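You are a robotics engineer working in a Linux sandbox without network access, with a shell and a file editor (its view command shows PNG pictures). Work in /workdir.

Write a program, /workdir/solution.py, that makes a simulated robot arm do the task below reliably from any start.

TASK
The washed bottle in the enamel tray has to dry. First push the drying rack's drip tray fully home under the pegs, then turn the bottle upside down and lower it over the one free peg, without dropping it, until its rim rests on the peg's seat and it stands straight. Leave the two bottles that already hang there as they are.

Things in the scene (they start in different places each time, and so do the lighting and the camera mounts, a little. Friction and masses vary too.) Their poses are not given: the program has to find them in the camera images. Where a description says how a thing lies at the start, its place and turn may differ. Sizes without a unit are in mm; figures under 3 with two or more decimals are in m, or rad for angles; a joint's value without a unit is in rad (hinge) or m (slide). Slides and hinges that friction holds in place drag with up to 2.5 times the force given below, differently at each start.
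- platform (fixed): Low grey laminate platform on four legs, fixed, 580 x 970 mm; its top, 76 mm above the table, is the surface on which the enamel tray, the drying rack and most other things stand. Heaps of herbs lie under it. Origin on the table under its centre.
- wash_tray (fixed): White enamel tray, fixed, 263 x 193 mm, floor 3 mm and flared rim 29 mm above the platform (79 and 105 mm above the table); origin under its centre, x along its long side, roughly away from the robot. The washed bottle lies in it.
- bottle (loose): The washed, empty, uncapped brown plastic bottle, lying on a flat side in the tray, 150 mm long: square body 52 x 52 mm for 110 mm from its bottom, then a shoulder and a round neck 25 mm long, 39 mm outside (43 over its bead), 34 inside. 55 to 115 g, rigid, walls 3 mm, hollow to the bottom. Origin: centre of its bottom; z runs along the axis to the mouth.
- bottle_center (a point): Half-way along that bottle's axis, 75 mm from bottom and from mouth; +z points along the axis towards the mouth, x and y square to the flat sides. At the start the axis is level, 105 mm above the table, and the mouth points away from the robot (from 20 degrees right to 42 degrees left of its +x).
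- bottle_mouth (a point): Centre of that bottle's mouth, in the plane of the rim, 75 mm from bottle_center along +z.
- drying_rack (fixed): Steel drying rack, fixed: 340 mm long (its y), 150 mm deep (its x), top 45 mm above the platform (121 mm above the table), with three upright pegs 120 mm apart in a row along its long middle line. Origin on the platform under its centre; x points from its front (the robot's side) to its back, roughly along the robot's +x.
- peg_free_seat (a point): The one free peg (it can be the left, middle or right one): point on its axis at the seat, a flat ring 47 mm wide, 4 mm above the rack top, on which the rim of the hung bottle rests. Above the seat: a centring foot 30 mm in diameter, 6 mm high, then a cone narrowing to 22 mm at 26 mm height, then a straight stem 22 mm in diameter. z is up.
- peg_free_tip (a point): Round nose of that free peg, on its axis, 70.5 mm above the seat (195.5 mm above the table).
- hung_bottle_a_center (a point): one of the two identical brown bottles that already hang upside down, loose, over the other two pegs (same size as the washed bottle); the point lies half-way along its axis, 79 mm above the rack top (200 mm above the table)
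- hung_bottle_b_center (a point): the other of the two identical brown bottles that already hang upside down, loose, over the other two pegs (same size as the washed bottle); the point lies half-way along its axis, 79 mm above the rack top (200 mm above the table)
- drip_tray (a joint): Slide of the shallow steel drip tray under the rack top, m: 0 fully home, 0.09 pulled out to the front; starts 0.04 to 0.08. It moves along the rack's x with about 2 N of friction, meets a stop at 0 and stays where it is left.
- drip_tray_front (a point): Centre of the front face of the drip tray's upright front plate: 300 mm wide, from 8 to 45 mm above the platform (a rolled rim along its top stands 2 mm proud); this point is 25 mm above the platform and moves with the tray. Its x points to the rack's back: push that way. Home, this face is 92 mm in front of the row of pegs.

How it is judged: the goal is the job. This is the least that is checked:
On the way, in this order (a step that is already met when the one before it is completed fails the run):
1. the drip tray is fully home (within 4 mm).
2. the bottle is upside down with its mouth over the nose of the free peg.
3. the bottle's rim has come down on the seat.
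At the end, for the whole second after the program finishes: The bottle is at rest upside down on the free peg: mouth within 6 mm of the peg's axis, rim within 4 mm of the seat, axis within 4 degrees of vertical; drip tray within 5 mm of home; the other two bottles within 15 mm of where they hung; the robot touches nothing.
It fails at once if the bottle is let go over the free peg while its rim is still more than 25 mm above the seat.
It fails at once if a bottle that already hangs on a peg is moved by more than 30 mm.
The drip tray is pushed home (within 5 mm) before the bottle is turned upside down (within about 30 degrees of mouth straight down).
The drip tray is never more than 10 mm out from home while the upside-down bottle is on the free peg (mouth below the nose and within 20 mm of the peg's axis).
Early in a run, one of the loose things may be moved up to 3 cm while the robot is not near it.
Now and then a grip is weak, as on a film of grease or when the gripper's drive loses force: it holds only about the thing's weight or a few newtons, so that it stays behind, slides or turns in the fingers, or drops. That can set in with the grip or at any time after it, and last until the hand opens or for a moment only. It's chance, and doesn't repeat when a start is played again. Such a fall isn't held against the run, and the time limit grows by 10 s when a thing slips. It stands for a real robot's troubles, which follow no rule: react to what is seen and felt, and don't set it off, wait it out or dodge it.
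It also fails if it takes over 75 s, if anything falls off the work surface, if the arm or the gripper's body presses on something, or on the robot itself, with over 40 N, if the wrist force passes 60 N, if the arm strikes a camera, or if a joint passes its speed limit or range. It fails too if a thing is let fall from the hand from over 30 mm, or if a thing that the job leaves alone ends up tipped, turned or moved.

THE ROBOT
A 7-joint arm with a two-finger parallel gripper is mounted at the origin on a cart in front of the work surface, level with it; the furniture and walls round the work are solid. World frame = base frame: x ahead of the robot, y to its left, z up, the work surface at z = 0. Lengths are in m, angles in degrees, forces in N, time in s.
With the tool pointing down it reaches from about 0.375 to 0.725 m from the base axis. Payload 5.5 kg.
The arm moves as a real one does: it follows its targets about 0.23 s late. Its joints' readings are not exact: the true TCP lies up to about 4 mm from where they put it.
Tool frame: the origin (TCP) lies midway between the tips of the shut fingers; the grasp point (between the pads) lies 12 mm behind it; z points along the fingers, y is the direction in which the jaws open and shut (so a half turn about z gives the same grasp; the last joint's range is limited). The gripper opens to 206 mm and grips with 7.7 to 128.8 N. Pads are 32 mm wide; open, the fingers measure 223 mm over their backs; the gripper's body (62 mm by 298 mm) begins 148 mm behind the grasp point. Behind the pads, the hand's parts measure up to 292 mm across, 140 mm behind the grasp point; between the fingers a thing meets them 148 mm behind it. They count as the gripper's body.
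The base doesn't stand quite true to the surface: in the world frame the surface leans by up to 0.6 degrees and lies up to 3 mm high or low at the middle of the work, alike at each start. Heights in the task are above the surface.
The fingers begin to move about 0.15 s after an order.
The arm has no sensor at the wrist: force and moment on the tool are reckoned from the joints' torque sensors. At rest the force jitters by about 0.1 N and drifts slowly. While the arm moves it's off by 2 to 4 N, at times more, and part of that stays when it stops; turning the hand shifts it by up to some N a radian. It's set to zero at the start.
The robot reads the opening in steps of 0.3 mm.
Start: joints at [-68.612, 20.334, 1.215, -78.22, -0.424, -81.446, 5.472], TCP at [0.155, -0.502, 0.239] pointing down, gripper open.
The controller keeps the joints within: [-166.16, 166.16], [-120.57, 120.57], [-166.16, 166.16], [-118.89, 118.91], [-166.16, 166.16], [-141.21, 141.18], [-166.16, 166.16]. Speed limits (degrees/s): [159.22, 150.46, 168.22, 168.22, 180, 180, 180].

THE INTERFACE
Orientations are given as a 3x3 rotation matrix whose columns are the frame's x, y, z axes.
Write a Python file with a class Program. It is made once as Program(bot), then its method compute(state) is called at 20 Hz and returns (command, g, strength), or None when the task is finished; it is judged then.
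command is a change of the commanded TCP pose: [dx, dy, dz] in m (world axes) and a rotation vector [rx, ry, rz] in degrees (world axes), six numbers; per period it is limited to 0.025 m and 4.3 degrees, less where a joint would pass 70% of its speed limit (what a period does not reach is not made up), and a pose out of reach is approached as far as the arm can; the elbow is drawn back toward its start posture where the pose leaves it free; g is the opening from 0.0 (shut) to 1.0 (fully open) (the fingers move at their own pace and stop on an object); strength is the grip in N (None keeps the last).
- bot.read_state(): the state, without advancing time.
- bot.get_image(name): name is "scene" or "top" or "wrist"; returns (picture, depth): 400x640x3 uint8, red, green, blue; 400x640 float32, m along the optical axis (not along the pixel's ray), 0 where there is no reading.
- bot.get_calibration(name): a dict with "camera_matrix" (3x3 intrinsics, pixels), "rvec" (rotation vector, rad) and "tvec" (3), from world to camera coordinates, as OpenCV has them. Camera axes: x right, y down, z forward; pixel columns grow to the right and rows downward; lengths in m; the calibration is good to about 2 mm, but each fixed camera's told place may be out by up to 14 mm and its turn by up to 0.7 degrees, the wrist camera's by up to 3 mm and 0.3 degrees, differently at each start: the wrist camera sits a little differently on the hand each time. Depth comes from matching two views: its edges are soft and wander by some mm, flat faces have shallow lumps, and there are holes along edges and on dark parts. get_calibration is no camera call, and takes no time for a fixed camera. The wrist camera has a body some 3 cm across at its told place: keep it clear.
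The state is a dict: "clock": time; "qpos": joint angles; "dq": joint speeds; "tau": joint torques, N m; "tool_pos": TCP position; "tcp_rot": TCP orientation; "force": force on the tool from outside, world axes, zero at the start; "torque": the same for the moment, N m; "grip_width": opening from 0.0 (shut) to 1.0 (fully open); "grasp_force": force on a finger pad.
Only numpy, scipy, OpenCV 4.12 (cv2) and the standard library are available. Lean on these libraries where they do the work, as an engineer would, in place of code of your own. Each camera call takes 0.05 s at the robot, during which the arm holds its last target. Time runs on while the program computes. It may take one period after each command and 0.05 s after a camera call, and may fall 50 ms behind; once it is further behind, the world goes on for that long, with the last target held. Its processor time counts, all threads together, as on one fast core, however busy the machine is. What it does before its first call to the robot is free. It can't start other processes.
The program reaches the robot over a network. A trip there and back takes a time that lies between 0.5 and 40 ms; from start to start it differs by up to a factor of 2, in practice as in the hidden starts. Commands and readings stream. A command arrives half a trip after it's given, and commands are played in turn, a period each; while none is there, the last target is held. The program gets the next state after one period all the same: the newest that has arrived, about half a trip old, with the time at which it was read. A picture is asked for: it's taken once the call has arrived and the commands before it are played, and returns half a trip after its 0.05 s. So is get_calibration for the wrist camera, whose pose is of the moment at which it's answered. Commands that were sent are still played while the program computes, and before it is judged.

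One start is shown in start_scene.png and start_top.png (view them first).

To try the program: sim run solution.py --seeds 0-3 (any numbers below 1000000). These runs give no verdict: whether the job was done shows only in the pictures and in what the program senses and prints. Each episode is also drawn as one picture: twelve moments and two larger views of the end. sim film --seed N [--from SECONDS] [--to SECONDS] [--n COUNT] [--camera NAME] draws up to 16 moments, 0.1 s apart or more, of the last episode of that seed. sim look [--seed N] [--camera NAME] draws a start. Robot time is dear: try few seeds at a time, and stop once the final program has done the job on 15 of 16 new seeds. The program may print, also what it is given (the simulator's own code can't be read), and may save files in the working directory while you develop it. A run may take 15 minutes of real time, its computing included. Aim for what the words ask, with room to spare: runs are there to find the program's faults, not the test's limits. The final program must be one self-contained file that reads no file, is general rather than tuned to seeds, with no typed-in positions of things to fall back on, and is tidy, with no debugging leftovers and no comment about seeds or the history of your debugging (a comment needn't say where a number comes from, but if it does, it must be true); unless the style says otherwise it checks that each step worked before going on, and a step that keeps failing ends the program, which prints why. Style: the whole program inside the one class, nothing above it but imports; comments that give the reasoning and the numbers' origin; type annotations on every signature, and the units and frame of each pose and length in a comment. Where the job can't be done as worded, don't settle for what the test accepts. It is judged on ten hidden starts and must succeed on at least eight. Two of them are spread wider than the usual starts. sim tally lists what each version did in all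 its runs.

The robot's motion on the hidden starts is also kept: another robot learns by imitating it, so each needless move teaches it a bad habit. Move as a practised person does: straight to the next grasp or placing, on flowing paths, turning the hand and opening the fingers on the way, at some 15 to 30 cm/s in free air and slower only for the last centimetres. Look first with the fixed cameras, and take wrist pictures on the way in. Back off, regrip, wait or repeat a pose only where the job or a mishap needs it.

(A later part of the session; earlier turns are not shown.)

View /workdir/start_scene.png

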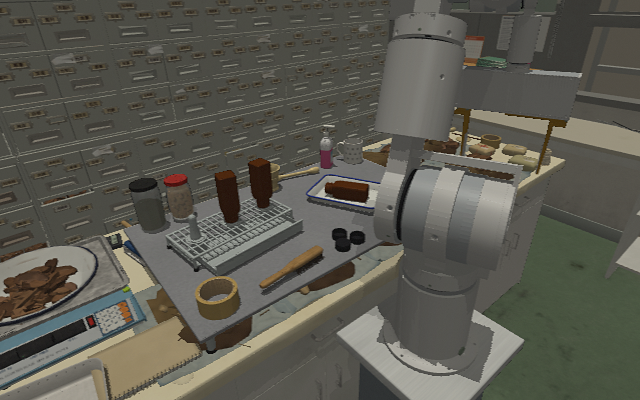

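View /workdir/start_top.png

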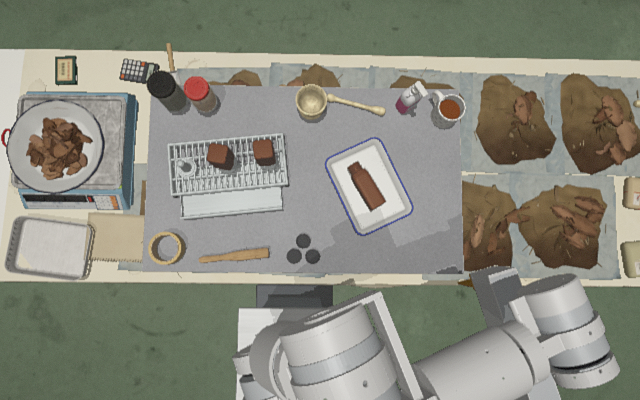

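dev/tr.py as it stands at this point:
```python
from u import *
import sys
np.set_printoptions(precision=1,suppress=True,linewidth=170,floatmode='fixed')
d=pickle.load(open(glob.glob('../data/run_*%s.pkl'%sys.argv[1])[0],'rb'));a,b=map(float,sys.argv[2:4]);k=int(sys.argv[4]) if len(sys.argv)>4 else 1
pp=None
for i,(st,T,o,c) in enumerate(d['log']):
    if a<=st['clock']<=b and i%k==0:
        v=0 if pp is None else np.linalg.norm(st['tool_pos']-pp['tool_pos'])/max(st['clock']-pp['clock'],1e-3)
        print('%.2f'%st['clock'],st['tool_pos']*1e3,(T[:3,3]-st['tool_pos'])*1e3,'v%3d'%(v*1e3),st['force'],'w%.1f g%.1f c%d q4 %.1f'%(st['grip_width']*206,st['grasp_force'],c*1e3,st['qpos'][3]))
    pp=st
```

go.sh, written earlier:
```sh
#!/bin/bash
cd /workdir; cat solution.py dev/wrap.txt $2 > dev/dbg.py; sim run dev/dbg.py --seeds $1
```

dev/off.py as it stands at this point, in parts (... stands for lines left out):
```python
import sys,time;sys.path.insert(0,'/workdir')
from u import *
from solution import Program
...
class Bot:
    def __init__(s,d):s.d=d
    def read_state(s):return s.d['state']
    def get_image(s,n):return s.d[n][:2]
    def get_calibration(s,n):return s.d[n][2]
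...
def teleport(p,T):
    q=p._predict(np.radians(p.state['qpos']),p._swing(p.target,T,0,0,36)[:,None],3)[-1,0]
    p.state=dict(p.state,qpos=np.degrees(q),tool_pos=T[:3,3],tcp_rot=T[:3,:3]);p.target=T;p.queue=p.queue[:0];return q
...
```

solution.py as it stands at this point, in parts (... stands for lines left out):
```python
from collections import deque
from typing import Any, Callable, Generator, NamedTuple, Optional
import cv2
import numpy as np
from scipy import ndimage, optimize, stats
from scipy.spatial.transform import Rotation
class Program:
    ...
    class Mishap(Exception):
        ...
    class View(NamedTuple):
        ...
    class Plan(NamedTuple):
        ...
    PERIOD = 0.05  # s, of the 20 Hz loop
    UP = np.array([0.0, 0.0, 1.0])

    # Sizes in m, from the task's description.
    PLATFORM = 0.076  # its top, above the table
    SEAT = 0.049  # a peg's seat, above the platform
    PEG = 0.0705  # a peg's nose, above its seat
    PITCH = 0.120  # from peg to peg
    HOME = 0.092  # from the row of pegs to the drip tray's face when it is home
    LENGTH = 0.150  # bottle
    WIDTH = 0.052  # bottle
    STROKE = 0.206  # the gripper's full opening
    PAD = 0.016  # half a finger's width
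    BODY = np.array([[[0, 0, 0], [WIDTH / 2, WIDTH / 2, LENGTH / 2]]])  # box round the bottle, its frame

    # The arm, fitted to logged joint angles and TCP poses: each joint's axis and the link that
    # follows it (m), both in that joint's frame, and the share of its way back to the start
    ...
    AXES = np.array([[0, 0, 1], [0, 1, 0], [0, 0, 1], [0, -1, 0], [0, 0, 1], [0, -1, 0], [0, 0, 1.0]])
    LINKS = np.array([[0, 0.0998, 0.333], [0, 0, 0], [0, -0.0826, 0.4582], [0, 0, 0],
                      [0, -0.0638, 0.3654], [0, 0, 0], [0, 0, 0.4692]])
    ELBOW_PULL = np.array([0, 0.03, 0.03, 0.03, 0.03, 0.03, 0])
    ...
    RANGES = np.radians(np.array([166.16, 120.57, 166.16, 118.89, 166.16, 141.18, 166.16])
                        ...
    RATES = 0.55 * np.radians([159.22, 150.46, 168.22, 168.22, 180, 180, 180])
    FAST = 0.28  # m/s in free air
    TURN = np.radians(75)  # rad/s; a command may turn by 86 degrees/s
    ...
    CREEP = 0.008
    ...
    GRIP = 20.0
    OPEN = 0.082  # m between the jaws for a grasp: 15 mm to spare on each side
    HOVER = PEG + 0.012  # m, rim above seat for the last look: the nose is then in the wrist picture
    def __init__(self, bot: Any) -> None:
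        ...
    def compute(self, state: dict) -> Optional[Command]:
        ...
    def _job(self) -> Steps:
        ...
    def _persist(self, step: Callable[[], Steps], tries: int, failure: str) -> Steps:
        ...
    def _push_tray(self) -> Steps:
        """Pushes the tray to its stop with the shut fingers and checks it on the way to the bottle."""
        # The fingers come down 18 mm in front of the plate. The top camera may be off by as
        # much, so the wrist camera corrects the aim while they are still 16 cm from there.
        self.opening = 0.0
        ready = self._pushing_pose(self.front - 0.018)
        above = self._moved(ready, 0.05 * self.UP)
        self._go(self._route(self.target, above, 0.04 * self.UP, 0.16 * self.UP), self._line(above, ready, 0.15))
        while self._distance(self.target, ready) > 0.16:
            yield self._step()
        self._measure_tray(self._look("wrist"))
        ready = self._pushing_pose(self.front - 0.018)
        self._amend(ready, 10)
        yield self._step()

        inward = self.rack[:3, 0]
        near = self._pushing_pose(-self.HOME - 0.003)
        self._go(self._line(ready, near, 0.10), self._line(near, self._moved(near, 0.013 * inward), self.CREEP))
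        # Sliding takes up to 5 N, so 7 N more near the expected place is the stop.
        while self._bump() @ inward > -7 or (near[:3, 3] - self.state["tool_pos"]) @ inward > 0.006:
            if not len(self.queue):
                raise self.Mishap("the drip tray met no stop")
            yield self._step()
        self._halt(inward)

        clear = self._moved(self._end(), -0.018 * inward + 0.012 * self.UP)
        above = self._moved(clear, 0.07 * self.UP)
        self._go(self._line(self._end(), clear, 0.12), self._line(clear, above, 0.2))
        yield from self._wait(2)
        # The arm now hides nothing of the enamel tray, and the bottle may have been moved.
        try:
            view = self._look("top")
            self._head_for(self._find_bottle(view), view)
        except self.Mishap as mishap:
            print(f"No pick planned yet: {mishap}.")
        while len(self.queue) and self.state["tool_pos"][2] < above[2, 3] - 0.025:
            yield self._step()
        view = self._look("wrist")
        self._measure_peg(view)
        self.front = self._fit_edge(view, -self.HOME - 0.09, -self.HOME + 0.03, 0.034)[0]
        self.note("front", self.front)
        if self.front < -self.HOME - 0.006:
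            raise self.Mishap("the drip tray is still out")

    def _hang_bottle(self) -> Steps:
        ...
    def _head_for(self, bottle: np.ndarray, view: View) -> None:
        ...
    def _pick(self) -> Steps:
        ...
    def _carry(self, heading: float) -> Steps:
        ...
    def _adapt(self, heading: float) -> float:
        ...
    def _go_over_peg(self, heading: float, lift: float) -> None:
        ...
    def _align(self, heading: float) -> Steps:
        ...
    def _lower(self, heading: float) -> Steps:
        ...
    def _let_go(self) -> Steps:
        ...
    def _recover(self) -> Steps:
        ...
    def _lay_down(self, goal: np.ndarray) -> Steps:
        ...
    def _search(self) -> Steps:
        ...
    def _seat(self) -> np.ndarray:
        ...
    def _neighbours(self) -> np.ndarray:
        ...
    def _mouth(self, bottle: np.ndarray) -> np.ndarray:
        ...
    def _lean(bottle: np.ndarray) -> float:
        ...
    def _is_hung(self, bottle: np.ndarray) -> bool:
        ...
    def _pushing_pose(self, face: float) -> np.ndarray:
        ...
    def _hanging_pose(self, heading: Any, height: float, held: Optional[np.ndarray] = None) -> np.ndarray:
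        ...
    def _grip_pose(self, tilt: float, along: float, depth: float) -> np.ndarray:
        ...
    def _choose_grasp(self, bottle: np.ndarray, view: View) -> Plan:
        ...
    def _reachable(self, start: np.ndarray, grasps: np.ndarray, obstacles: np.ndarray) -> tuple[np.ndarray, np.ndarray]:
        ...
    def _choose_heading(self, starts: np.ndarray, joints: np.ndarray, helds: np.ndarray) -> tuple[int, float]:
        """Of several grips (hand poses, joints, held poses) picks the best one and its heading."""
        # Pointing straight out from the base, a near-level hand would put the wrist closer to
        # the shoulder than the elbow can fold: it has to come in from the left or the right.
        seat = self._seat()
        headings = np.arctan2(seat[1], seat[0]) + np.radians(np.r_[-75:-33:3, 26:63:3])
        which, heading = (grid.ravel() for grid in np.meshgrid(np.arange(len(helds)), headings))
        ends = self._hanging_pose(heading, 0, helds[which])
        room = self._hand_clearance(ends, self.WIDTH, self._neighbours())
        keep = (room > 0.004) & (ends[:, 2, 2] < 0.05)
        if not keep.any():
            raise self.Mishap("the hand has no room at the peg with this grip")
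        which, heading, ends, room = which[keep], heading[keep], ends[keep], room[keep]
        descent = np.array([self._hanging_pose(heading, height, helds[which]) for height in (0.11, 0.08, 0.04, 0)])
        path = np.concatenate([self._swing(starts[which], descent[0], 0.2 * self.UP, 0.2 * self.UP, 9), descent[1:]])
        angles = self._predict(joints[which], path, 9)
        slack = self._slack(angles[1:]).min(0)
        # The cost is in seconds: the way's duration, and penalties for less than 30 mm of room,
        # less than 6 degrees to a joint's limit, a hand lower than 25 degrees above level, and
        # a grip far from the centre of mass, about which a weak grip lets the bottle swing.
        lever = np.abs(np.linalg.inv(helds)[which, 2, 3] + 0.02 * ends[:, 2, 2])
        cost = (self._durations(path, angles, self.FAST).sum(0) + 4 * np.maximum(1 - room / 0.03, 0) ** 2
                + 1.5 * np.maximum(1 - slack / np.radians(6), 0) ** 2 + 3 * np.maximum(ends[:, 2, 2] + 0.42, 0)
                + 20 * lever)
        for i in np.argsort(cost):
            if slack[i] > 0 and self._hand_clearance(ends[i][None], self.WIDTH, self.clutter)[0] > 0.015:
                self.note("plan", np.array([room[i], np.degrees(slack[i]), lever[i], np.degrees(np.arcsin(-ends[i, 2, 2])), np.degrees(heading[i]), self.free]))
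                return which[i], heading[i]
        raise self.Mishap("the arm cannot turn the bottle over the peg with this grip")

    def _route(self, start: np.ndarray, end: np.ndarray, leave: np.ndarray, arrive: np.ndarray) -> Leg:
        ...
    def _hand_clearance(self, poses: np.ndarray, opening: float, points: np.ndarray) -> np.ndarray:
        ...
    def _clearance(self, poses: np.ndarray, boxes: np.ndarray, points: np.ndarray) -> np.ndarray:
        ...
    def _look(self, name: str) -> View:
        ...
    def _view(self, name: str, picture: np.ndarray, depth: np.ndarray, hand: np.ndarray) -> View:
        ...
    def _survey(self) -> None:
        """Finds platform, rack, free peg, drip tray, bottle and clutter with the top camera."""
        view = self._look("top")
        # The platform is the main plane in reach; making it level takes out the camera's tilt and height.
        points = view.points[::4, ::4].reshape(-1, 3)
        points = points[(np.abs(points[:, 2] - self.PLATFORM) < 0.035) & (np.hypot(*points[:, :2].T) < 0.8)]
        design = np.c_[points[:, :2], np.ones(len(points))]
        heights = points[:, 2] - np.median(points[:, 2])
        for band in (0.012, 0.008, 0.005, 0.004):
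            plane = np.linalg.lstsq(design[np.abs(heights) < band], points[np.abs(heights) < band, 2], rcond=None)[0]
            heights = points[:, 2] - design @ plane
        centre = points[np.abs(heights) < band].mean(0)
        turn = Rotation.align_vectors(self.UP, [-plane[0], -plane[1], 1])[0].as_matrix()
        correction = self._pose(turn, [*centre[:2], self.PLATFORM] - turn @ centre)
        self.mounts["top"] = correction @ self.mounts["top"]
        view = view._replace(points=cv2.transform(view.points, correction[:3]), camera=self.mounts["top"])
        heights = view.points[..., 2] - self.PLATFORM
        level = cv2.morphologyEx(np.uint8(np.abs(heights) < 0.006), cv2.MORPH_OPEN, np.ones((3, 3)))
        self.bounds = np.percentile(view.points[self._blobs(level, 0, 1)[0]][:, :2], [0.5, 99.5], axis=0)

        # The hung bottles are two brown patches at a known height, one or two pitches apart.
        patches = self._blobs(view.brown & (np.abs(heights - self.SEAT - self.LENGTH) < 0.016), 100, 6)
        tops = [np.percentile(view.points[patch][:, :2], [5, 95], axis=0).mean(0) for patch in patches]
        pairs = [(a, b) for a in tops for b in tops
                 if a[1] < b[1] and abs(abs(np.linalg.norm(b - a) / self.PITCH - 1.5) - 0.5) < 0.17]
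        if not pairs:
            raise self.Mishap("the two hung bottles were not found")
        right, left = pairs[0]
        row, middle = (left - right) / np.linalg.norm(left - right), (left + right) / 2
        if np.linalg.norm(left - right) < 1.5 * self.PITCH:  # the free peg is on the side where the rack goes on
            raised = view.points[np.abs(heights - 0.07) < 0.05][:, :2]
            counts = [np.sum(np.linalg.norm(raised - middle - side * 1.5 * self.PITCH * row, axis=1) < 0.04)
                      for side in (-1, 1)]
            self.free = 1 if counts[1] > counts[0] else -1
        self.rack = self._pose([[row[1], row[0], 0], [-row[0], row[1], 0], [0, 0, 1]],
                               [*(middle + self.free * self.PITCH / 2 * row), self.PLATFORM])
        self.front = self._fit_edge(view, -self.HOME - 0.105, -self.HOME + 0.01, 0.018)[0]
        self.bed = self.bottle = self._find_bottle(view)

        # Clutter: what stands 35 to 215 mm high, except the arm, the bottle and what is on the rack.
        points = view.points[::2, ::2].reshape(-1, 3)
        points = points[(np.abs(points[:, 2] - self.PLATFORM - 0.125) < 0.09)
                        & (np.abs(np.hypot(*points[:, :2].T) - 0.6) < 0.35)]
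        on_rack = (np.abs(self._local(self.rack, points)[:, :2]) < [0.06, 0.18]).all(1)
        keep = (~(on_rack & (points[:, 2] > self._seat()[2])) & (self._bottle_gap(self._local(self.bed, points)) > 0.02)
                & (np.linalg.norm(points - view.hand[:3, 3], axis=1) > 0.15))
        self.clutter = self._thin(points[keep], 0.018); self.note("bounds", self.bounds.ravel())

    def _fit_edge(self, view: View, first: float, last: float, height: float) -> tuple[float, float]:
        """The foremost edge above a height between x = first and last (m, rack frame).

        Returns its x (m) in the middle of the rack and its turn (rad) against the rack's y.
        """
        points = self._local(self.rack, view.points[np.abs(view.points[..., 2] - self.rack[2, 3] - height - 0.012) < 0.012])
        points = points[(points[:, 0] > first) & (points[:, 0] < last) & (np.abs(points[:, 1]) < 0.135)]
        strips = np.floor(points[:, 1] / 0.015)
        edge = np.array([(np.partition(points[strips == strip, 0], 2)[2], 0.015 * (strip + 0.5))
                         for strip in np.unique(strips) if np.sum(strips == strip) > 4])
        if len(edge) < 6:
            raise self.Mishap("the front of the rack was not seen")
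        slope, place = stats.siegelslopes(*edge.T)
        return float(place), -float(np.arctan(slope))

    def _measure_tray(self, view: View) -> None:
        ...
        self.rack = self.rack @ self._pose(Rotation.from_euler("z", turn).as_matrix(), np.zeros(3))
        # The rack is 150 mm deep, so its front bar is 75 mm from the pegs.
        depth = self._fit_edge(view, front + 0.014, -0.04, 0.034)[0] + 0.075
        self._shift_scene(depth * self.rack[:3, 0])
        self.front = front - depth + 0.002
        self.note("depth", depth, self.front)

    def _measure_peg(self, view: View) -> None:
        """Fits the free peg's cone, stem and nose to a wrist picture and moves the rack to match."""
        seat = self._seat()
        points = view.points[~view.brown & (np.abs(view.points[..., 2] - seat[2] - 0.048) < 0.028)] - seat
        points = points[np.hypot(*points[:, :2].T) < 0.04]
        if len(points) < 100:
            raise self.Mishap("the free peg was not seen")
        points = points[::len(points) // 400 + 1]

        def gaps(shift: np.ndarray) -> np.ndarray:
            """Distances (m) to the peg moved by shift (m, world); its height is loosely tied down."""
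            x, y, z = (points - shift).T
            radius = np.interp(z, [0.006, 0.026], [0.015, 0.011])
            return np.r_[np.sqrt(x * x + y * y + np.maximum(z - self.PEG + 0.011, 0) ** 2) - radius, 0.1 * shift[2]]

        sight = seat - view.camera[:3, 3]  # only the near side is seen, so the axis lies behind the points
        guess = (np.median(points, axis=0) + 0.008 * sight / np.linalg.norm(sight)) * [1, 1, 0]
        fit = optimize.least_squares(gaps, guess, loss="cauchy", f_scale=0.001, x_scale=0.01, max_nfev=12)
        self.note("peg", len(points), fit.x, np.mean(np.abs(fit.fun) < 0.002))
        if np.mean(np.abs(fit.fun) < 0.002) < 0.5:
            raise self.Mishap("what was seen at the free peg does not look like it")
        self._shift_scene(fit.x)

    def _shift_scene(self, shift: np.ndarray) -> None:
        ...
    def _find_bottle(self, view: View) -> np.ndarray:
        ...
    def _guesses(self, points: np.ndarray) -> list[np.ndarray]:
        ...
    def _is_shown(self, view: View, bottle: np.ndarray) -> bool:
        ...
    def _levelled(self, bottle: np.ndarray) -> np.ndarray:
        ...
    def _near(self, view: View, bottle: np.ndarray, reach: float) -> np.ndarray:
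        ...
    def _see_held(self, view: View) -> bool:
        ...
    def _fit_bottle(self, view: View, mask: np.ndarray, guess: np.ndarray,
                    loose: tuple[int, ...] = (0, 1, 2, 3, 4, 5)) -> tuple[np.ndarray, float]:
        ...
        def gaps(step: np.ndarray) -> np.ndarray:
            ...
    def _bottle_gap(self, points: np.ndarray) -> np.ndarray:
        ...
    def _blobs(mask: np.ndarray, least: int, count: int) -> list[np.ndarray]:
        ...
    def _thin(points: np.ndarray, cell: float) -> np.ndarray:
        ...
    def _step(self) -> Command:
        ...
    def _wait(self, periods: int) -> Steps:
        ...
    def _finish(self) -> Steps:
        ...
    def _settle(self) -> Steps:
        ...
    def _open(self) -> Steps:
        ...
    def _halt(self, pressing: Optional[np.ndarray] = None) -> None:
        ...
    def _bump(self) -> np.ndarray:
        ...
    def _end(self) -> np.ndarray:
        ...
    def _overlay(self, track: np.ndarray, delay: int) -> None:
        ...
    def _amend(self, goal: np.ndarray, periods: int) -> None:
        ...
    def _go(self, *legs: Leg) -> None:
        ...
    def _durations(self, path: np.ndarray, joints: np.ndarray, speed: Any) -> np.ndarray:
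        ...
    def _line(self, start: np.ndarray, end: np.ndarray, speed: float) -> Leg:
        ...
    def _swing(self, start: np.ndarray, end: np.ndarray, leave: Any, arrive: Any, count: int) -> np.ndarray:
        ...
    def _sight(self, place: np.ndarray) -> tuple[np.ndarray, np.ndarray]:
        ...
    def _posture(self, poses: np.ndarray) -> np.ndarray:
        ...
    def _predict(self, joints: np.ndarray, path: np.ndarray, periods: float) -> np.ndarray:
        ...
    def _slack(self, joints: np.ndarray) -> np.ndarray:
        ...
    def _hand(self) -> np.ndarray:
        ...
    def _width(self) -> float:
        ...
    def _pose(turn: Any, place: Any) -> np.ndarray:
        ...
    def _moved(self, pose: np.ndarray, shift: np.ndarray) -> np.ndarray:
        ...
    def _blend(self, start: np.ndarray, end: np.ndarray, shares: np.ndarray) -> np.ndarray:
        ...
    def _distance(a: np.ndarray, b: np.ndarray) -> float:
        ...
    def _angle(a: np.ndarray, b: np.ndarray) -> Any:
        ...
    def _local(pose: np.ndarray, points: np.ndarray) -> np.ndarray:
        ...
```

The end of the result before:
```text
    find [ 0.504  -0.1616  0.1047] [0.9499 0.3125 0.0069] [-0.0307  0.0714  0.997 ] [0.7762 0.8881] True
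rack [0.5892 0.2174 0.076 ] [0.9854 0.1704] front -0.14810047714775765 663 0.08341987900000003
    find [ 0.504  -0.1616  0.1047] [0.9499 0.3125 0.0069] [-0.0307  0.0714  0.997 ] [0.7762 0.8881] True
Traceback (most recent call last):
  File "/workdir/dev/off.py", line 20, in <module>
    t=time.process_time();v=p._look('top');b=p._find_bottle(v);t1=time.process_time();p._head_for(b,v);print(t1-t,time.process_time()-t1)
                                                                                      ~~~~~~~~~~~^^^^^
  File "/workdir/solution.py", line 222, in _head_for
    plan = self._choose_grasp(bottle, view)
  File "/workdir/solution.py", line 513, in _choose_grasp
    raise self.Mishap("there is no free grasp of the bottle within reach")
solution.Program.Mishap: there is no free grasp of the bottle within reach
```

```bash
cd /workdir/dev; sed -i 's/p.target=T;p.queue=p.queue\[:0\];return q/p.target=T;p.queue=p.queue[:0];p.bot.d=dict(p.bot.d,state=p.state);return q/' off.py; export OMP_NUM_THREADS=1 OPENBLAS_NUM_THREADS=1; python3 off.py 2>&1 | grep -v bounds
```

```text
    find [ 0.504  -0.1616  0.1047] [0.9499 0.3125 0.0069] [-0.0307  0.0714  0.997 ] [0.7762 0.8881] True
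rack [0.5892 0.2174 0.076 ] [0.9854 0.1704] front -0.14810047714775765 663 0.07897705399999999
    find [ 0.504  -0.1616  0.1047] [0.9499 0.3125 0.0069] [-0.0307  0.0714  0.997 ] [0.7762 0.8881] True
    plan [  0.0116   4.8308   0.0512  15.     -36.744    0.    ]
    rise 0.0
    go 8.875723071202394
0.056167140999999976 0.05253584
    rise 0.12
    go 4.349269887533447
3.4000000000000004 0.022086789999999912
    find [ 0.565  -0.3216  0.1029] [0.8987 0.4385 0.0013] [-0.038   0.0749  0.9965] [0.704  0.8753] True
rack [0.6125 0.235  0.076 ] [ 0.986  -0.1669] front -0.13521892073433883 662 0.070895857
    find [ 0.565  -0.3216  0.1029] [0.8987 0.4385 0.0013] [-0.038   0.0749  0.9965] [0.704  0.8753] True
    plan [  0.0322  15.5158   0.0127  25.     -39.0091   0.    ]
    rise 0.0
    go 20.03230851054483
0.05557776899999989 0.054167040000000055
    rise 0.12
    go 14.438600210984388
3.6500000000000004 0.019369436999999934
    find [ 0.5399 -0.2635  0.1041] [0.9979 0.0626 0.0186] [-0.0236  0.0813  0.9964] [0.7539 0.882 ] True
rack [0.6207 0.0806 0.076 ] [0.9999 0.012 ] front -0.1324285415252039 708 0.07281935300000009
    find [ 0.5399 -0.2635  0.1041] [0.9979 0.0626 0.0186] [-0.0236  0.0813  0.9964] [0.7539 0.882 ] True
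    plan [  0.058    5.6307   0.0146  35.     -57.0493   1.    ]
    rise 0.0
    go 5.935197306048699
0.05507048799999992 0.05172835000000009
    rise 0.16
    go 3.6996978660400757
3.5500000000000003 0.020571341999999992
    find [ 0.4603 -0.3034  0.102 ] [ 0.6221  0.7823 -0.032 ] [-0.0802  0.1042  0.9913] [0.7599 0.8802] True
rack [0.566  0.1655 0.076 ] [ 0.9796 -0.201 ] front -0.14476010213200802 675 0.07171230499999992
    find [ 0.4603 -0.3034  0.102 ] [ 0.6221  0.7823 -0.032 ] [-0.0802  0.1042  0.9913] [0.7599 0.8802] True
    plan [ 0.0698 20.8381  0.0165 45.     67.0562 -1.    ]
    rise 0.0
    go 7.610450114922214
0.053185701999999946 0.10522624300000016
    rise 0.0
    go 28.019473645577836
3.45 0.014236315
    find [ 0.4984 -0.3309  0.1028] [ 0.9994 -0.0006 -0.0348] [0.0347 0.0944 0.9949] [0.7328 0.8859] True
rack [0.5966 0.138  0.076 ] [ 0.9805 -0.1964] front -0.15460302273595766 699 0.07247635899999993
    find [ 0.4984 -0.3309  0.1028] [ 0.9994 -0.0006 -0.0348] [0.0347 0.0944 0.9949] [0.7328 0.8859] True
    plan [ 0.0682  4.1646  0.0155 40.     64.0326 -1.    ]
    rise 0.0
    go 5.232473396681464
0.054087337999999985 0.07764876600000004
    rise 0.0
    go 2.9549690005088625
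3.1 0.014190702000000055
    find [ 0.4151 -0.378   0.1026] [ 0.9999  0.0147 -0.0042] [0.0025 0.1104 0.9939] [0.7513 0.8944] True
rack [0.61   0.1326 0.076 ] [ 0.9947 -0.1028] front -0.12890260303653356 711 0.07544493299999999
    find [ 0.4151 -0.378   0.1026] [ 0.9999  0.0147 -0.0042] [0.0025 0.1104 0.9939] [0.7513 0.8944] True
    plan [  0.0529  13.8516   0.0127  25.     -52.9618   1.    ]
    rise 0.0
    go 12.813947781583822
0.05590949800000011 0.08594171999999967
    rise 0.16
    go 11.926120972803409
4.1000000000000005 0.021676954000000137
```

```bash
cd /workdir; sed -i 's/+ 20 \* lever)/+ 30 * lever)/' solution.py; dev/go.sh 1-4 | grep -v -e bounds
```

```text
seed 1: ran (17.43 s, 0.19 s of it while the program computed)
  peaks (forces smoothed over 0.04 s; joint_speed as a share of its limit): {'wrist_N': 15.61, 'joint_speed': 0.25}
  printed:
    /workdir/data/run_21559452449.pkl
    0.07 find [ 0.5037 -0.1618  0.1046] [0.9503 0.3106 0.02  ] [-0.0445  0.0719  0.9964] [0.792  0.8885] True
    0.07 rise 0.0
    0.07 go 5.7614
    3.07 tray -0.1468 -0.1446 0.1484 4786
    3.07 depth 0.0059 -0.1485
    3.12 go 5.9361
    5.87 go 21.3943
    6.03 find [ 0.5099 -0.1608  0.1017] [0.9512 0.3086 0.0036] [-0.0276  0.0733  0.9969] [0.7817 0.8812] True
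    6.03 plan [  0.0086   2.8222   0.0112  15.     -33.9294   0.    ]
    6.03 rise 0.0
    6.03 go 13.3138
    7.02 peg 377 [ 0.0039 -0.0082  0.0019] 0.9868
    7.02 front -0.1512
    At 7.0 s: the drip tray is still out.
    7.32 rise 0.0
    7.32 go 13.0768
    7.38 tray -0.1512 -0.1725 -6.6574 2044
    7.38 depth -0.0197 -0.1508
    7.43 go 10.1278
    At 11.0 s: the drip tray met no stop.
    11.28 go 24.3498
    12.33 rise 0.0
    12.33 go 11.8131
    12.41 tray -0.1508 -0.1533 1.8165 425
    12.41 depth -0.0001 -0.1512
    12.46 go 11.0157
    At 16.1 s: the drip tray met no stop.
    Stopped: the drip tray could not be pushed home in 3 tries.
seed 2: ran (12.67 s, 0.25 s of it while the program computed)
  peaks (forces smoothed over 0.04 s; joint_speed as a share of its limit): {'wrist_N': 20.55, 'joint_speed': 0.19}
  printed:
    /workdir/data/run_21559364006.pkl
    0.10 find [ 0.5654 -0.3213  0.104 ] [0.8972 0.4404 0.0333] [-0.0579  0.0427  0.9974] [0.7107 0.8593] True
    0.10 rise 0.0
    0.10 go 16.4607
    3.36 tray -0.1373 -0.152 -0.0829 6094
    3.36 depth -0.0139 -0.1361
    3.41 go 14.8869
    5.71 go 26.4836
    5.89 find [ 0.5515 -0.3193  0.1053] [0.8932 0.4473 0.0461] [-0.0711  0.0394  0.9967] [0.7346 0.8759] True
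    5.89 plan [  0.0333  13.6455   0.0127  25.     -38.3621   0.    ]
    5.89 rise 0.0
    5.89 go 30.5381
    6.88 peg 336 [ 0.0017 -0.0007 -0.0007] 0.9911
    6.88 front -0.1075
    At 6.9 s: the drip tray is still out.
    7.17 rise 0.0
    7.17 go 25.3481
    7.26 tray -0.1075 -0.0935 -0.0519 4363
    7.26 depth -0.004 -0.0875
    7.31 go 26.4265
    9.76 go 28.7876
    9.94 find [ 0.5501 -0.319   0.1049] [0.8924 0.4458 0.0705] [-0.0904  0.0235  0.9956] [0.6984 0.8604] True
    9.94 plan [  0.0335  13.3798   0.0127  25.     -38.2927   0.    ]
    9.94 rise 0.0
    9.94 go 30.6322
    10.94 peg 326 [ 0.0036 -0.0005 -0.0003] 0.9847
    10.94 front -0.1477
    At 10.9 s: the drip tray is still out.
    11.24 rise 0.0
    11.24 go 20.707
    At 11.3 s: the front of the rack was not seen.
    Stopped: the drip tray could not be pushed home in 3 tries.
seed 3: ran (12.44 s, 0.19 s of it while the program computed)
  peaks (forces smoothed over 0.04 s; joint_speed as a share of its limit): {'wrist_N': 18.45, 'joint_speed': 0.18}
  printed:
    /workdir/data/run_21559473296.pkl
    0.09 find [ 0.5371 -0.2635  0.1045] [ 0.9979  0.0549 -0.0336] [0.0288 0.0868 0.9958] [0.7627 0.8995] True
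    0.09 rise 0.0
    0.09 go 8.4327
    2.71 tray -0.1312 -0.1341 1.5579 6535
    2.71 depth -0.0009 -0.1312
    2.76 go 7.5199
    5.41 go 19.7207
    5.58 find [ 0.5395 -0.2634  0.1034] [ 0.9981  0.0573 -0.0208] [0.0154 0.0932 0.9955] [0.7605 0.8878] True
    5.58 plan [  0.0588   5.7321   0.0146  35.     -56.915    1.    ]
    5.58 rise 0.0
    5.58 go 5.8449
    6.62 peg 375 [0.0027 0.0155 0.0034] 0.9707
    6.62 front -0.1661
    At 6.6 s: the drip tray is still out.
    6.92 rise 0.0
    6.92 go 9.7769
    At 7.0 s: the front of the rack was not seen.
    7.31 rise 0.0
    7.31 go 9.7472
    7.39 tray -0.1661 -0.1774 12.252 1310
    7.39 depth -0.0212 -0.1542
    7.44 go 7.4215
    At 11.1 s: the drip tray met no stop.
    Stopped: the drip tray could not be pushed home in 3 tries.
seed 4: ran (9.15 s, 0.25 s of it while the program computed)
  peaks (forces smoothed over 0.04 s; joint_speed as a share of its limit): {'wrist_N': 18.85, 'joint_speed': 0.18}
  printed:
    /workdir/data/run_21559319268.pkl
    0.08 find [ 0.4979 -0.3308  0.1034] [ 0.999  -0.0019 -0.045 ] [0.045  0.0967 0.9943] [0.7308 0.8874] True
    0.08 rise 0.0
    0.08 go 5.3602
    3.04 tray -0.1536 -0.1494 2.2384 1907
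    3.04 depth 0.0072 -0.1546
    3.09 go 4.9524
    5.84 go 19.9888
    6.03 find [ 0.5053 -0.332   0.0983] [ 0.9996  0.0033 -0.0292] [0.0287 0.0955 0.995 ] [0.741  0.8903] True
    6.03 plan [ 0.0669  4.7574  0.0155 40.     63.6827 -1.    ]
    6.03 rise 0.0
    6.03 go 5.5965
    7.02 peg 364 [0.004  0.0042 0.0018] 0.9753
    7.02 front -0.1554
    At 7.0 s: the drip tray is still out.
    7.32 rise 0.0
    7.32 go 12.6194
    At 7.4 s: the front of the rack was not seen.
    7.69 rise 0.0
    7.69 go 12.7975
    At 7.8 s: the front of the rack was not seen.
    Stopped: the drip tray could not be pushed home in 3 tries.
seed 1 drawn, picture: /workdir/pics/film_12_1.png
seed 2 drawn, picture: /workdir/pics/film_12_2.png
seed 3 drawn, picture: /workdir/pics/film_12_3.png
seed 4 drawn, picture: /workdir/pics/film_12_4.png
4 run
```

```bash
cd /workdir/dev; cat > rp.py <<'E'
from off import *
def load(tag):
    d=pickle.load(open(glob.glob('/workdir/data/run_*%s.pkl'%tag)[0],'rb'))
    s=d['shots'][0];c=dict(caps[0],top=(s[1],s[2],d['cal']['top']))
    p=Program(Bot(c));return p,d
def view(p,d,i):return p._view(*d['shots'][i][:4])
E
cat > o5.py <<'E'
from rp import *
o=[]
for tag in('449','006','296','268'):
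    p,d=load(tag);p._survey();p._measure_tray(view(p,d,1));row=[]
    for i in(1,3):
        v=view(p,d,i)
        if i==3:p._measure_peg(v)
        L=p._local(p.rack,v.points);h=hm(L[...,2],0,.06,np.isfinite(L[...,2]));row.append(cv2.resize(h,None,fx=.75,fy=.75))
        L=L[(np.abs(L[...,1])<.135)&(L[...,0]>-.2)&(L[...,0]<-.04)]
        I=np.zeros((300,480,3),np.uint8);I[::30,:,0]=255;I[:,::30,0]=255;I[:,324,2]=255;I[105,:,2]=255
        k=(L[:,2]>-.02)&(L[:,2]<.08);I[(240-L[k,2]*3000).astype(int),((L[k,0]+.2)*3000).astype(int)]=255;row.append(I)
    o.append(np.hstack(row))
cv2.imwrite('../pics/a.png',np.vstack(o))
E
python3 o5.py >/dev/null; for t in 449 006 296 268; do python3 tr.py $t 4.6 6.4 2; echo; done
```

View /workdir/pics/a.png

```text
4.62 [467.1 195.1  99.6] [17.0  2.4 -1.2] v 90 [-3.7  3.4  4.5] w0.5 g2.2 c0 q4 -101.0
4.72 [474.8 196.5  99.4] [11.2  1.3 -1.0] v 74 [-3.2  5.4  4.0] w0.5 g2.1 c0 q4 -99.5
4.82 [480.7 197.5  99.1] [ 6.3  0.6 -0.7] v 53 [-2.5  7.5  4.0] w0.5 g2.0 c0 q4 -98.3
4.92 [484.3 197.5  98.8] [ 3.4  0.7 -0.5] v 31 [-3.3  8.5  1.7] w0.5 g1.9 c0 q4 -97.5
5.02 [486.4 196.7  98.8] [ 2.2  1.6 -0.5] v 21 [-3.2  8.4  0.6] w0.5 g1.9 c0 q4 -97.0
5.12 [487.7 196.5  98.8] [ 1.7  2.0 -0.5] v 10 [-3.3  8.8  0.3] w0.5 g1.9 c0 q4 -96.7
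5.22 [488.6 196.7  98.9] [ 1.5  1.9 -0.5] v  9 [-3.1  9.1 -0.3] w0.5 g1.9 c0 q4 -96.3
5.32 [489.4 196.8  98.9] [ 1.5  1.9 -0.5] v  8 [-3.3  9.4 -0.2] w0.5 g1.9 c0 q4 -96.0
5.42 [490.3 197.0  98.9] [ 1.4  1.9 -0.5] v  8 [-3.3  8.9 -0.1] w0.5 g1.9 c0 q4 -95.7
5.52 [491.0 197.1  98.9] [ 1.4  1.9 -0.5] v  8 [-3.5  8.9 -0.2] w0.5 g1.9 c0 q4 -95.5
5.62 [491.8 197.3  98.9] [ 1.4  1.9 -0.5] v  7 [-4.1  8.9 -0.5] w0.5 g1.9 c0 q4 -95.2
5.72 [492.4 197.4  98.8] [ 1.6  1.9 -0.5] v  4 [-6.9  8.9 -0.1] w0.5 g3.3 c0 q4 -94.9
5.82 [492.5 197.4  98.7] [ 2.3  2.1 -0.4] v  1 [-9.4  8.6  3.3] w0.5 g4.5 c0 q4 -94.7
5.92 [492.6 197.4  98.7] [-0.6  1.5 -0.1] v  1 [-12.9   8.5   6.2] w0.5 g6.1 c0 q4 -94.4
6.20 [492.1 196.0  98.9] [-2.1  2.6  1.0] v  6 [-0.3  5.9  0.7] w0.5 g0.0 c0 q4 -94.2
6.30 [491.4 196.4  98.8] [-5.7  1.4  5.2] v 10 [-0.5  6.4  0.3] w0.5 g0.0 c0 q4 -94.2
6.40 [490.4 197.1  98.7] [-10.1  -0.2  14.0] v 12 [-0.5  6.1  0.6] w0.5 g0.0 c0 q4 -94.2

4.66 [454.1 263.0 103.7] [28.2 -5.2 -1.6] v122 [-8.6 -5.7  0.9] w0.5 g2.3 c0 q4 -97.3
4.76 [465.1 264.3 103.4] [22.2 -7.3 -1.3] v 99 [-5.4 -2.3  0.1] w0.5 g2.3 c0 q4 -95.8
4.86 [473.8 263.4 103.2] [16.0 -6.9 -1.0] v 85 [-4.8 -2.3  2.4] w0.5 g2.3 c0 q4 -94.4
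4.96 [481.5 262.2 103.1] [ 9.3 -5.8 -1.0] v 75 [-5.1 -1.8  2.7] w0.5 g2.2 c0 q4 -93.3
5.06 [487.8 260.7 103.2] [ 3.8 -4.4 -1.1] v 61 [-3.9  6.4  0.2] w0.5 g2.2 c0 q4 -92.4
5.16 [492.0 258.0 103.3] [ 0.4 -1.9 -1.1] v 45 [-3.0  5.6  0.3] w0.5 g2.1 c0 q4 -91.8
5.26 [494.1 256.1 103.2] [-0.9 -0.1 -1.1] v 23 [-3.8  5.2  0.3] w0.5 g2.0 c0 q4 -91.4
5.36 [495.2 255.4 103.2] [-1.3  0.4 -1.1] v 10 [-4.5  5.8  0.2] w0.5 g2.0 c0 q4 -91.1
5.46 [496.1 255.3 103.3] [-1.3  0.4 -1.1] v  7 [-4.7  5.7 -0.2] w0.5 g2.0 c0 q4 -90.8
5.56 [496.5 255.3 103.2] [-0.9  0.3 -1.0] v  1 [-7.9  6.6  1.4] w0.5 g3.5 c0 q4 -90.5
5.66 [496.6 255.3 103.1] [-0.2  0.2 -0.9] v  1 [-11.0   7.1   4.2] w0.5 g5.2 c0 q4 -90.3
5.76 [496.7 255.3 103.0] [-0.7  0.3 -0.7] v  1 [-14.3   7.5   6.7] w0.5 g6.9 c0 q4 -90.1
6.04 [496.8 255.3 103.0] [-2.7  0.6  0.7] v  0 [-18.6   8.4   9.2] w0.5 g9.1 c0 q4 -89.6
6.14 [496.7 255.3 103.0] [-7.0  1.3  4.8] v  1 [-17.3   7.8   8.0] w0.5 g8.4 c0 q4 -89.5
6.24 [496.5 255.2 103.1] [-12.1   2.3  13.4] v  3 [-9.3  7.9  4.2] w0.5 g4.8 c0 q4 -89.5
6.34 [495.8 254.7 103.4] [-15.4   3.4  27.1] v 11 [ 0.6  0.9 -0.3] w0.5 g0.0 c0 q4 -89.5

4.66 [508.6  75.0 100.1] [ 2.7  1.5 -0.5] v  6 [-6.8  1.0 -1.2] w0.5 g1.6 c0 q4 -98.1
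4.76 [509.5  75.1 100.1] [ 2.6  1.4 -0.6] v  9 [-6.6 -0.1 -1.6] w0.5 g1.0 c0 q4 -97.8
4.86 [510.5  75.2 100.1] [ 2.4  1.3 -0.6] v  9 [-6.8 -0.6 -0.5] w0.5 g1.6 c0 q4 -97.5
4.96 [511.4  75.3 100.1] [ 2.3  1.2 -0.5] v  8 [-6.8 -1.7 -0.7] w0.5 g1.6 c0 q4 -97.2
5.06 [512.2  75.4 100.0] [ 2.3  1.2 -0.5] v  8 [-6.2 -2.6 -0.7] w0.5 g1.6 c0 q4 -96.9
5.16 [513.0  75.5 100.0] [ 2.3  1.1 -0.5] v  8 [-6.0 -3.4 -0.8] w0.5 g1.6 c0 q4 -96.6
5.26 [513.2  75.5  99.9] [ 2.9  1.2 -0.4] v  1 [-9.3 -3.1  1.5] w0.5 g3.4 c0 q4 -96.4
5.36 [513.3  75.4  99.8] [ 3.6  1.2 -0.3] v  1 [-12.6  -2.8   4.7] w0.5 g5.0 c0 q4 -96.1
5.46 [513.4  75.4  99.8] [-0.4  1.1 -0.0] v  1 [-15.6  -2.7   7.6] w0.5 g6.6 c0 q4 -95.9
5.74 [512.3  75.6  99.9] [-1.3  0.8  1.2] v  5 [-1.5 -0.1 -1.3] w0.5 g0.0 c0 q4 -95.7
5.84 [512.8  76.2  99.9] [-6.3  0.1  5.3] v  9 [-2.3 -2.0 -1.3] w0.5 g0.8 c0 q4 -95.7
5.94 [512.7  76.3  99.9] [-11.6  -0.3  14.0] v  3 [-0.8 -0.6 -2.1] w0.5 g0.1 c0 q4 -95.7
6.04 [511.3  76.5 101.3] [-14.2  -0.6  26.6] v 27 [-0.9  0.5 -2.5] w0.5 g0.0 c0 q4 -95.8
6.14 [508.4  76.5 106.4] [-12.9  -0.7  39.2] v 73 [-0.2  0.8 -2.7] w0.5 g0.0 c0 q4 -96.1
6.24 [500.8  75.5 115.8] [-5.7 -0.5 49.2] v131 [-1.7 -0.7 -1.0] w0.5 g0.0 c0 q4 -96.1
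6.34 [494.5  74.7 128.9] [-0.2 -3.7 56.2] v150 [-2.2 -0.5 -3.5] w0.5 g0.0 c0 q4 -95.6

4.64 [471.3 158.8  96.2] [19.1 -5.2 -1.0] v 92 [-1.4 -3.7  0.8] w0.5 g2.1 c0 q4 -102.2
4.74 [480.0 157.9  96.1] [12.6 -4.7 -0.9] v 84 [-0.6 -3.0  1.9] w0.5 g2.0 c0 q4 -100.8
4.84 [487.4 156.5  96.1] [ 6.2 -3.5 -0.9] v 72 [-0.1  0.7  1.4] w0.5 g1.9 c0 q4 -99.6
4.94 [492.5 154.5  96.2] [ 1.9 -1.6 -0.9] v 47 [ 1.2  4.4 -0.1] w0.5 g1.8 c0 q4 -98.7
5.04 [494.3 152.2  96.1] [ 0.9  0.6 -0.9] v 24 [ 1.3  4.1 -0.0] w0.5 g1.7 c0 q4 -98.3
5.14 [494.4 151.8  95.9] [ 1.6  0.9 -0.7] v  1 [0.4 4.1 1.6] w0.5 g1.7 c0 q4 -97.9
5.24 [494.7 151.7  96.0] [ 2.0  0.8 -0.7] v  5 [0.3 2.3 1.9] w0.5 g1.7 c0 q4 -97.6
5.34 [495.4 151.7  95.9] [ 2.1  0.7 -0.7] v  6 [0.1 0.8 3.0] w0.5 g1.8 c0 q4 -97.3
5.44 [496.1 151.6  95.8] [ 2.2  0.6 -0.6] v  7 [-0.1  0.6  3.4] w0.5 g1.8 c0 q4 -97.1
5.54 [496.8 151.6  95.7] [ 2.3  0.6 -0.5] v  7 [-0.1 -0.4  3.3] w0.5 g1.7 c0 q4 -96.8
5.64 [497.5 151.5  95.6] [ 2.3  0.5 -0.4] v  7 [-0.3 -0.5  2.8] w0.5 g1.8 c0 q4 -96.5
5.74 [498.0 151.5  95.5] [ 2.7  0.4 -0.3] v  1 [-3.3 -0.0  5.3] w0.5 g3.3 c0 q4 -96.3
5.84 [498.0 151.4  95.5] [ 0.1  0.9 -0.2] v  0 [-7.2  0.7  9.1] w0.5 g5.3 c2 q4 -96.1
5.94 [498.1 151.4  95.4] [-0.9  1.0  0.5] v  0 [-11.0   1.3  12.5] w0.5 g7.1 c185 q4 -95.8
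6.24 [497.0 151.1  95.7] [-3.0  1.9  2.7] v  4 [ 4.1  0.2 -0.2] w0.5 g0.0 c0 q4 -95.7
6.34 [496.9 151.6  95.7] [-8.1  2.2  8.9] v  7 [ 4.1 -0.8  0.0] w0.5 g0.0 c0 q4 -95.7

/workdir/dev/u.py:11: RuntimeWarning: invalid value encountered in cast
  c=cv2.applyColorMap(np.clip((z-lo)/(hi-lo)*255,0,255).astype(np.uint8),cv2.COLORMAP_TURBO);c[~valid]=0;return c
```

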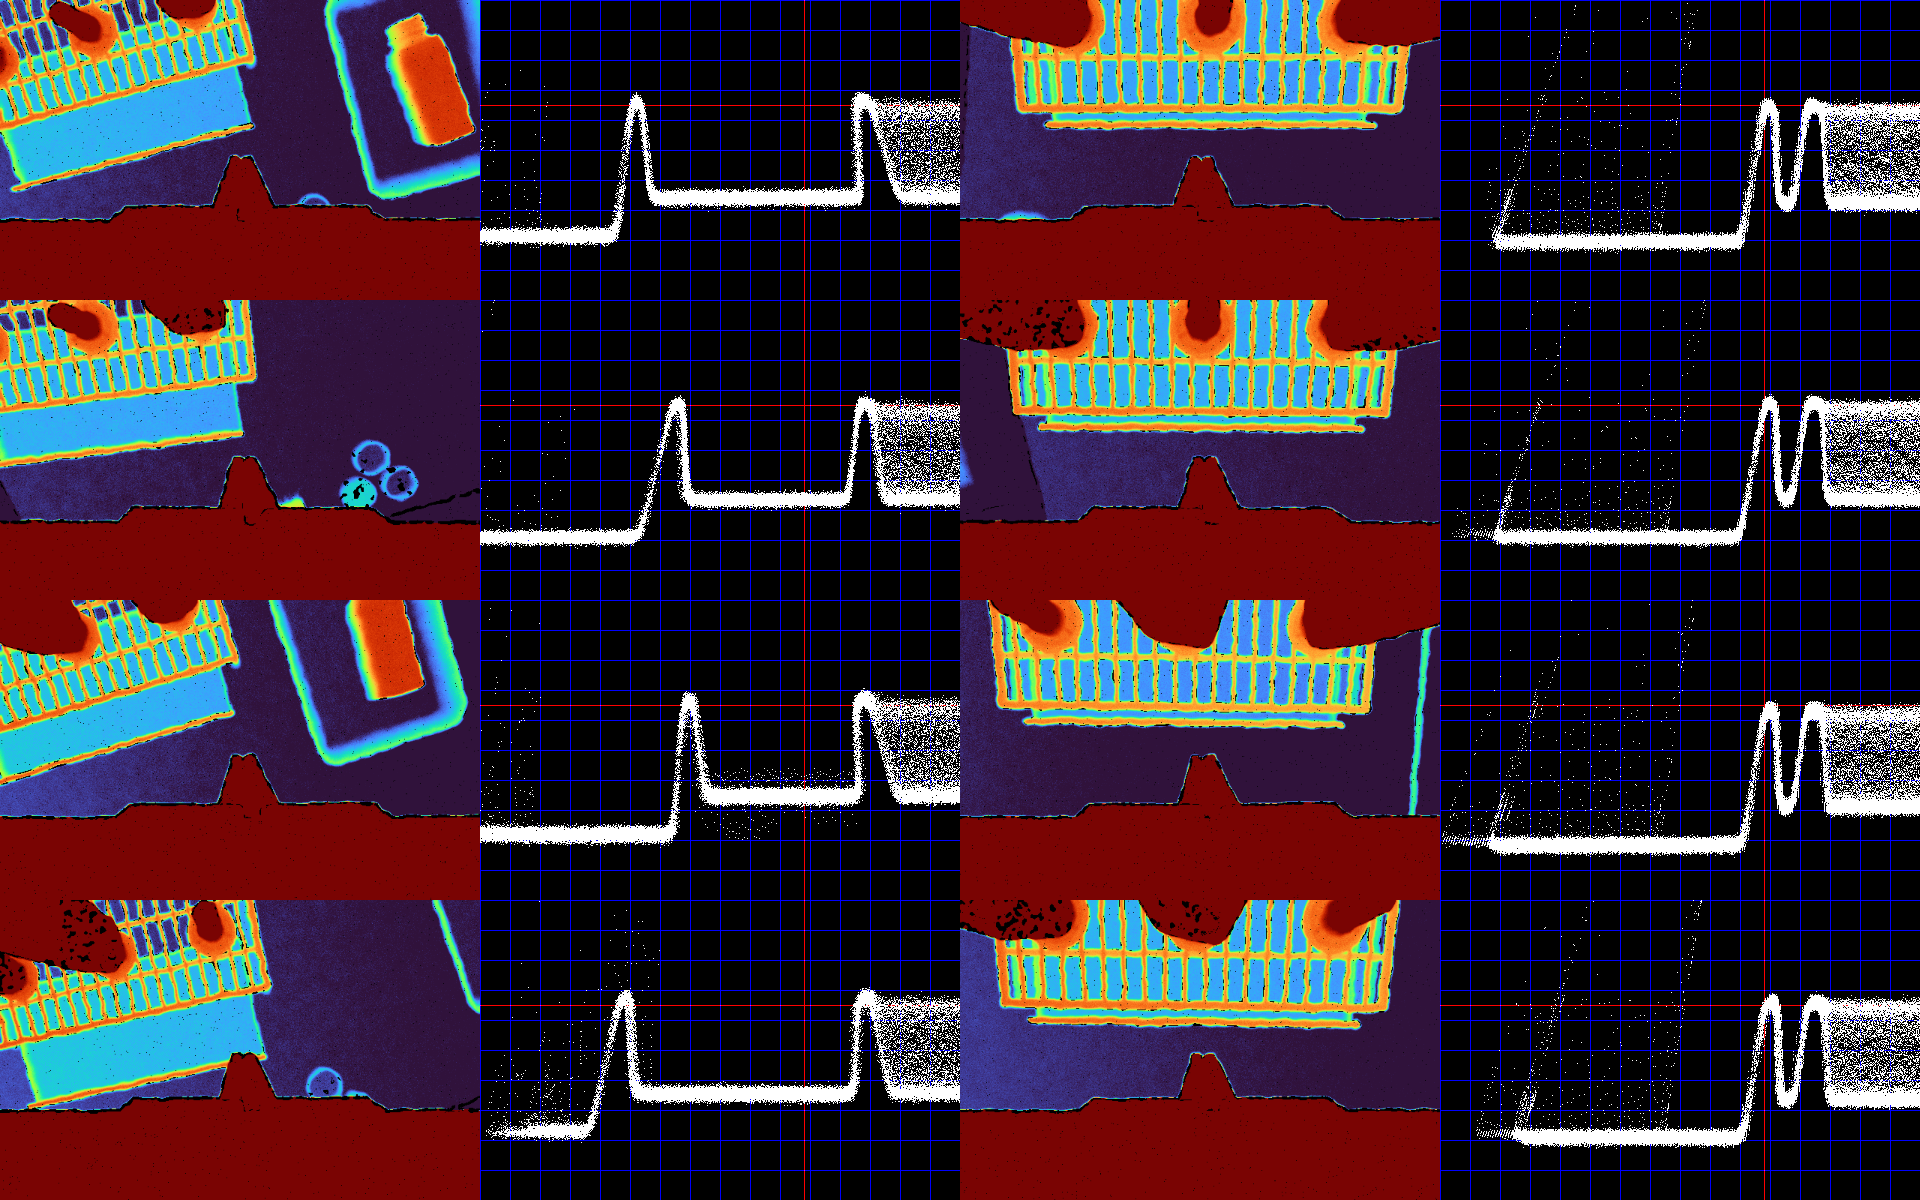

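```bash
cd /workdir; python3 - <<'E'
s=open('/workdir/solution.py').read()
a=s.index("    def _fit_edge(");b=s.index("    def _measure_peg(")
s=s[:a]+'''    def _fit_ridge(self, view: View, first: float, last: float, height: float = 0.036) -> tuple[float, float]:
        """The crest that runs along the rack between x = first and last, above a height (m, rack frame).

        Returns its x (m) in the middle of the rack and its turn (rad) against the rack's y.
        """
        points = self._local(self.rack, view.points[np.abs(view.points[..., 2] - self.rack[2, 3] - height - 0.01) < 0.01])
        points = points[(points[:, 0] > first) & (points[:, 0] < last) & (np.abs(points[:, 1]) < 0.135)]
        # Depth scatters stray points behind every edge, so go by where they are densest.
        counts, edges = np.histogram(points[:, 0], np.arange(first, last, 0.001))
        points = points[np.abs(points[:, 0] - edges[ndimage.gaussian_filter1d(1.0 * counts, 3).argmax()]) < 0.008]
        strips = np.floor(points[:, 1] / 0.015)
        crest = np.array([np.median(points[strips == strip], axis=0)
                          for strip in np.unique(strips) if np.sum(strips == strip) > 2])
        if len(crest) < 6:
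            raise self.Mishap("the front of the rack was not seen")
        slope, place = stats.siegelslopes(crest[:, 0], crest[:, 1])
        return float(place), -float(np.arctan(slope))

    def _measure_tray(self, view: View) -> None:
        """Corrects the rack's height, turn and distance, and the tray's face, by a wrist picture."""
        points = self._local(self.rack, view.points[::3, ::3].reshape(-1, 3))
        floor = points[(points[:, 0] < self.front - 0.02) & (np.abs(points[:, 2]) < 0.015), 2]
        if len(floor) > 50:
            self._shift_scene(np.median(floor) * self.UP)
        plate, turn = self._fit_ridge(view, self.front - 0.035, min(self.front + 0.035, -self.HOME + 0.008))
        self.note("tray", self.front, plate, np.degrees(turn), len(floor))
        self.rack = self.rack @ self._pose(Rotation.from_euler("z", turn).as_matrix(), np.zeros(3))
        expected = plate - self.RIM - self.front - self.BAR
        bar = self._fit_ridge(view, max(expected - 0.02, plate + 0.008), expected + 0.02)[0]
        self._shift_scene((bar + self.BAR) * self.rack[:3, 0])
        self.front = plate - self.RIM - bar - self.BAR
        self.note("depth", bar + self.BAR, self.front)

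'''+s[b:]
s=s.replace('''    LENGTH = 0.150  # bottle
''','''    BAR = 0.075  # from the row of pegs to the rack's front bar
    RIM = 0.002  # from the drip tray's face to the crest of its rim (measured in wrist pictures)
    LENGTH = 0.150  # bottle
''')
s=s.replace("self.front = self._fit_edge(view, -self.HOME - 0.105, -self.HOME + 0.01, 0.018)[0]","# From so far away the thin plate reads lower than its 45 mm.\n        self.front = self._fit_ridge(view, -self.HOME - 0.105, -self.HOME - 0.01, 0.023)[0] - self.RIM")
s=s.replace('''        self.front = self._fit_edge(view, -self.HOME - 0.09, -self.HOME + 0.03, 0.034)[0]
        self.note("front", self.front)
        if self.front < -self.HOME - 0.006:''','''        bar = self._fit_ridge(view, -self.BAR - 0.008, -self.BAR + 0.015)[0]
        self.front = self._fit_ridge(view, bar - 0.11, bar - 0.007)[0] - self.RIM - bar - self.BAR
        self.note("front", self.front, bar)
        if self.front < -self.HOME - 0.003:''')
s=s.replace("near = self._pushing_pose(-self.HOME - 0.003)","near = self._pushing_pose(-self.HOME - 0.004)").replace("0.013 * inward","0.015 * inward")
open('/workdir/solution.py','w').write(s)
E
cd dev; cat > o5.py <<'E'
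from rp import *
Program.note=lambda s,*a:print('   ',*a) if a[0] not in('find','bounds') else 0
for tag in('449','006','296','268'):
    p,d=load(tag);p._survey();p._measure_tray(view(p,d,1));v=view(p,d,3);p._measure_peg(v)
    bar,t=p._fit_ridge(v,-.083,-.06);print(bar,np.degrees(t),p._fit_ridge(v,bar-.11,bar-.007)[0]-.002-bar-.075)
d=pickle.load(open(glob.glob('/workdir/data/run_*385.pkl')[0],'rb'))
p,d=load('385');p._survey();p._measure_tray(view(p,d,1));v=view(p,d,3);p._measure_peg(v)
b=p._find_bottle(view(p,d,2));v=view(p,d,4);t=time.process_time();f,sh=p._fit_bottle(v,p._blobs(p._near(v,b,.05),800,1)[0],b);print(f[:3,3]-b[:3,3],sh,time.process_time()-t)
print('find in wrist',p._find_bottle(v)[:3,3]-f[:3,3])
p.held=p._grip_pose(np.radians(45),-.012,.013)
for i in(5,6,7):
    t=time.process_time();v=view(p,d,i);t1=time.process_time();p._see_held(v);print(t1-t,time.process_time()-t1)
p._measure_peg(v);v=view(p,d,8);g=p._hanging_pose(np.radians(67),0)@p.held;f,sh=p._fit_bottle(v,p._near(v,g,.02),g);print(p._mouth(f)-p._seat(),f[:3,2],sh)
E
export OMP_NUM_THREADS=1 OPENBLAS_NUM_THREADS=1; python3 o5.py
```

```text
    tray -0.14553626274786602 -0.14165599248764937 0.2134548241292317 4861
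    depth 0.008879440513886491 -0.15253543300153588
    peg 376 [ 0.0009 -0.0087  0.0019] 0.986737400530504
-0.07462043572411833 0.17359262452876445 -0.09233249570115085
    tray -0.13571652801697986 -0.1476163318802185 -0.19999116313629678 6156
    depth -0.009965953148207793 -0.1396503787320107
    peg 336 [-0.0022 -0.0001 -0.0007] 0.9910979228486647
-0.0745890337266926 0.28185989519998306 -0.09196872314934638
    tray -0.1297813194461761 -0.13135862456256228 1.4451581244390272 6625
    depth 0.0022315831760892774 -0.13559020773865155
    peg 375 [-0.0006  0.0154  0.0033] 0.9707446808510638
-0.07472923124248326 -0.12266629365793284 -0.09195305398983174
    tray -0.15221568481448344 -0.14432532929964648 1.80156143382698 1977
    depth 0.010970734466965934 -0.15729606376661243
    peg 364 [0.0011 0.0048 0.0017] 0.9726027397260274
-0.07503768439411931 0.11531217784667758 -0.09224089046942723
    tray -0.14401213893329892 -0.1564544910373072 0.3200680618523177 1937
    depth -0.011742910757503902 -0.1467115802798033
    peg 362 [0.0018 0.0031 0.003 ] 0.9807162534435262
[ 0.0059 -0.0053 -0.0026] 0.9510592929090917 0.02572082000000009
find in wrist [-0.0001  0.      0.0002]
    held [-0.0023  0.0003 -0.003 ] 0.3137444617858254 0.9413555786942098 0.0
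0.007339117999999978 0.022888518000000246
    held [ 0.     -0.0005  0.0001] 0.04615862474823488 0.9380828885837079 0.0
0.006720947000000255 0.022569617999999902
    held [ 0.0001  0.0008 -0.    ] 0.07297073202255296 0.9310430569369448 0.0
0.00716406600000008 0.02247632700000013
    peg 336 [0.0016 0.0015 0.0005] 0.9347181008902077
[0.002  0.0016 0.0006] [ 0.0141  0.0135 -0.9998] 0.9489426606228617
```

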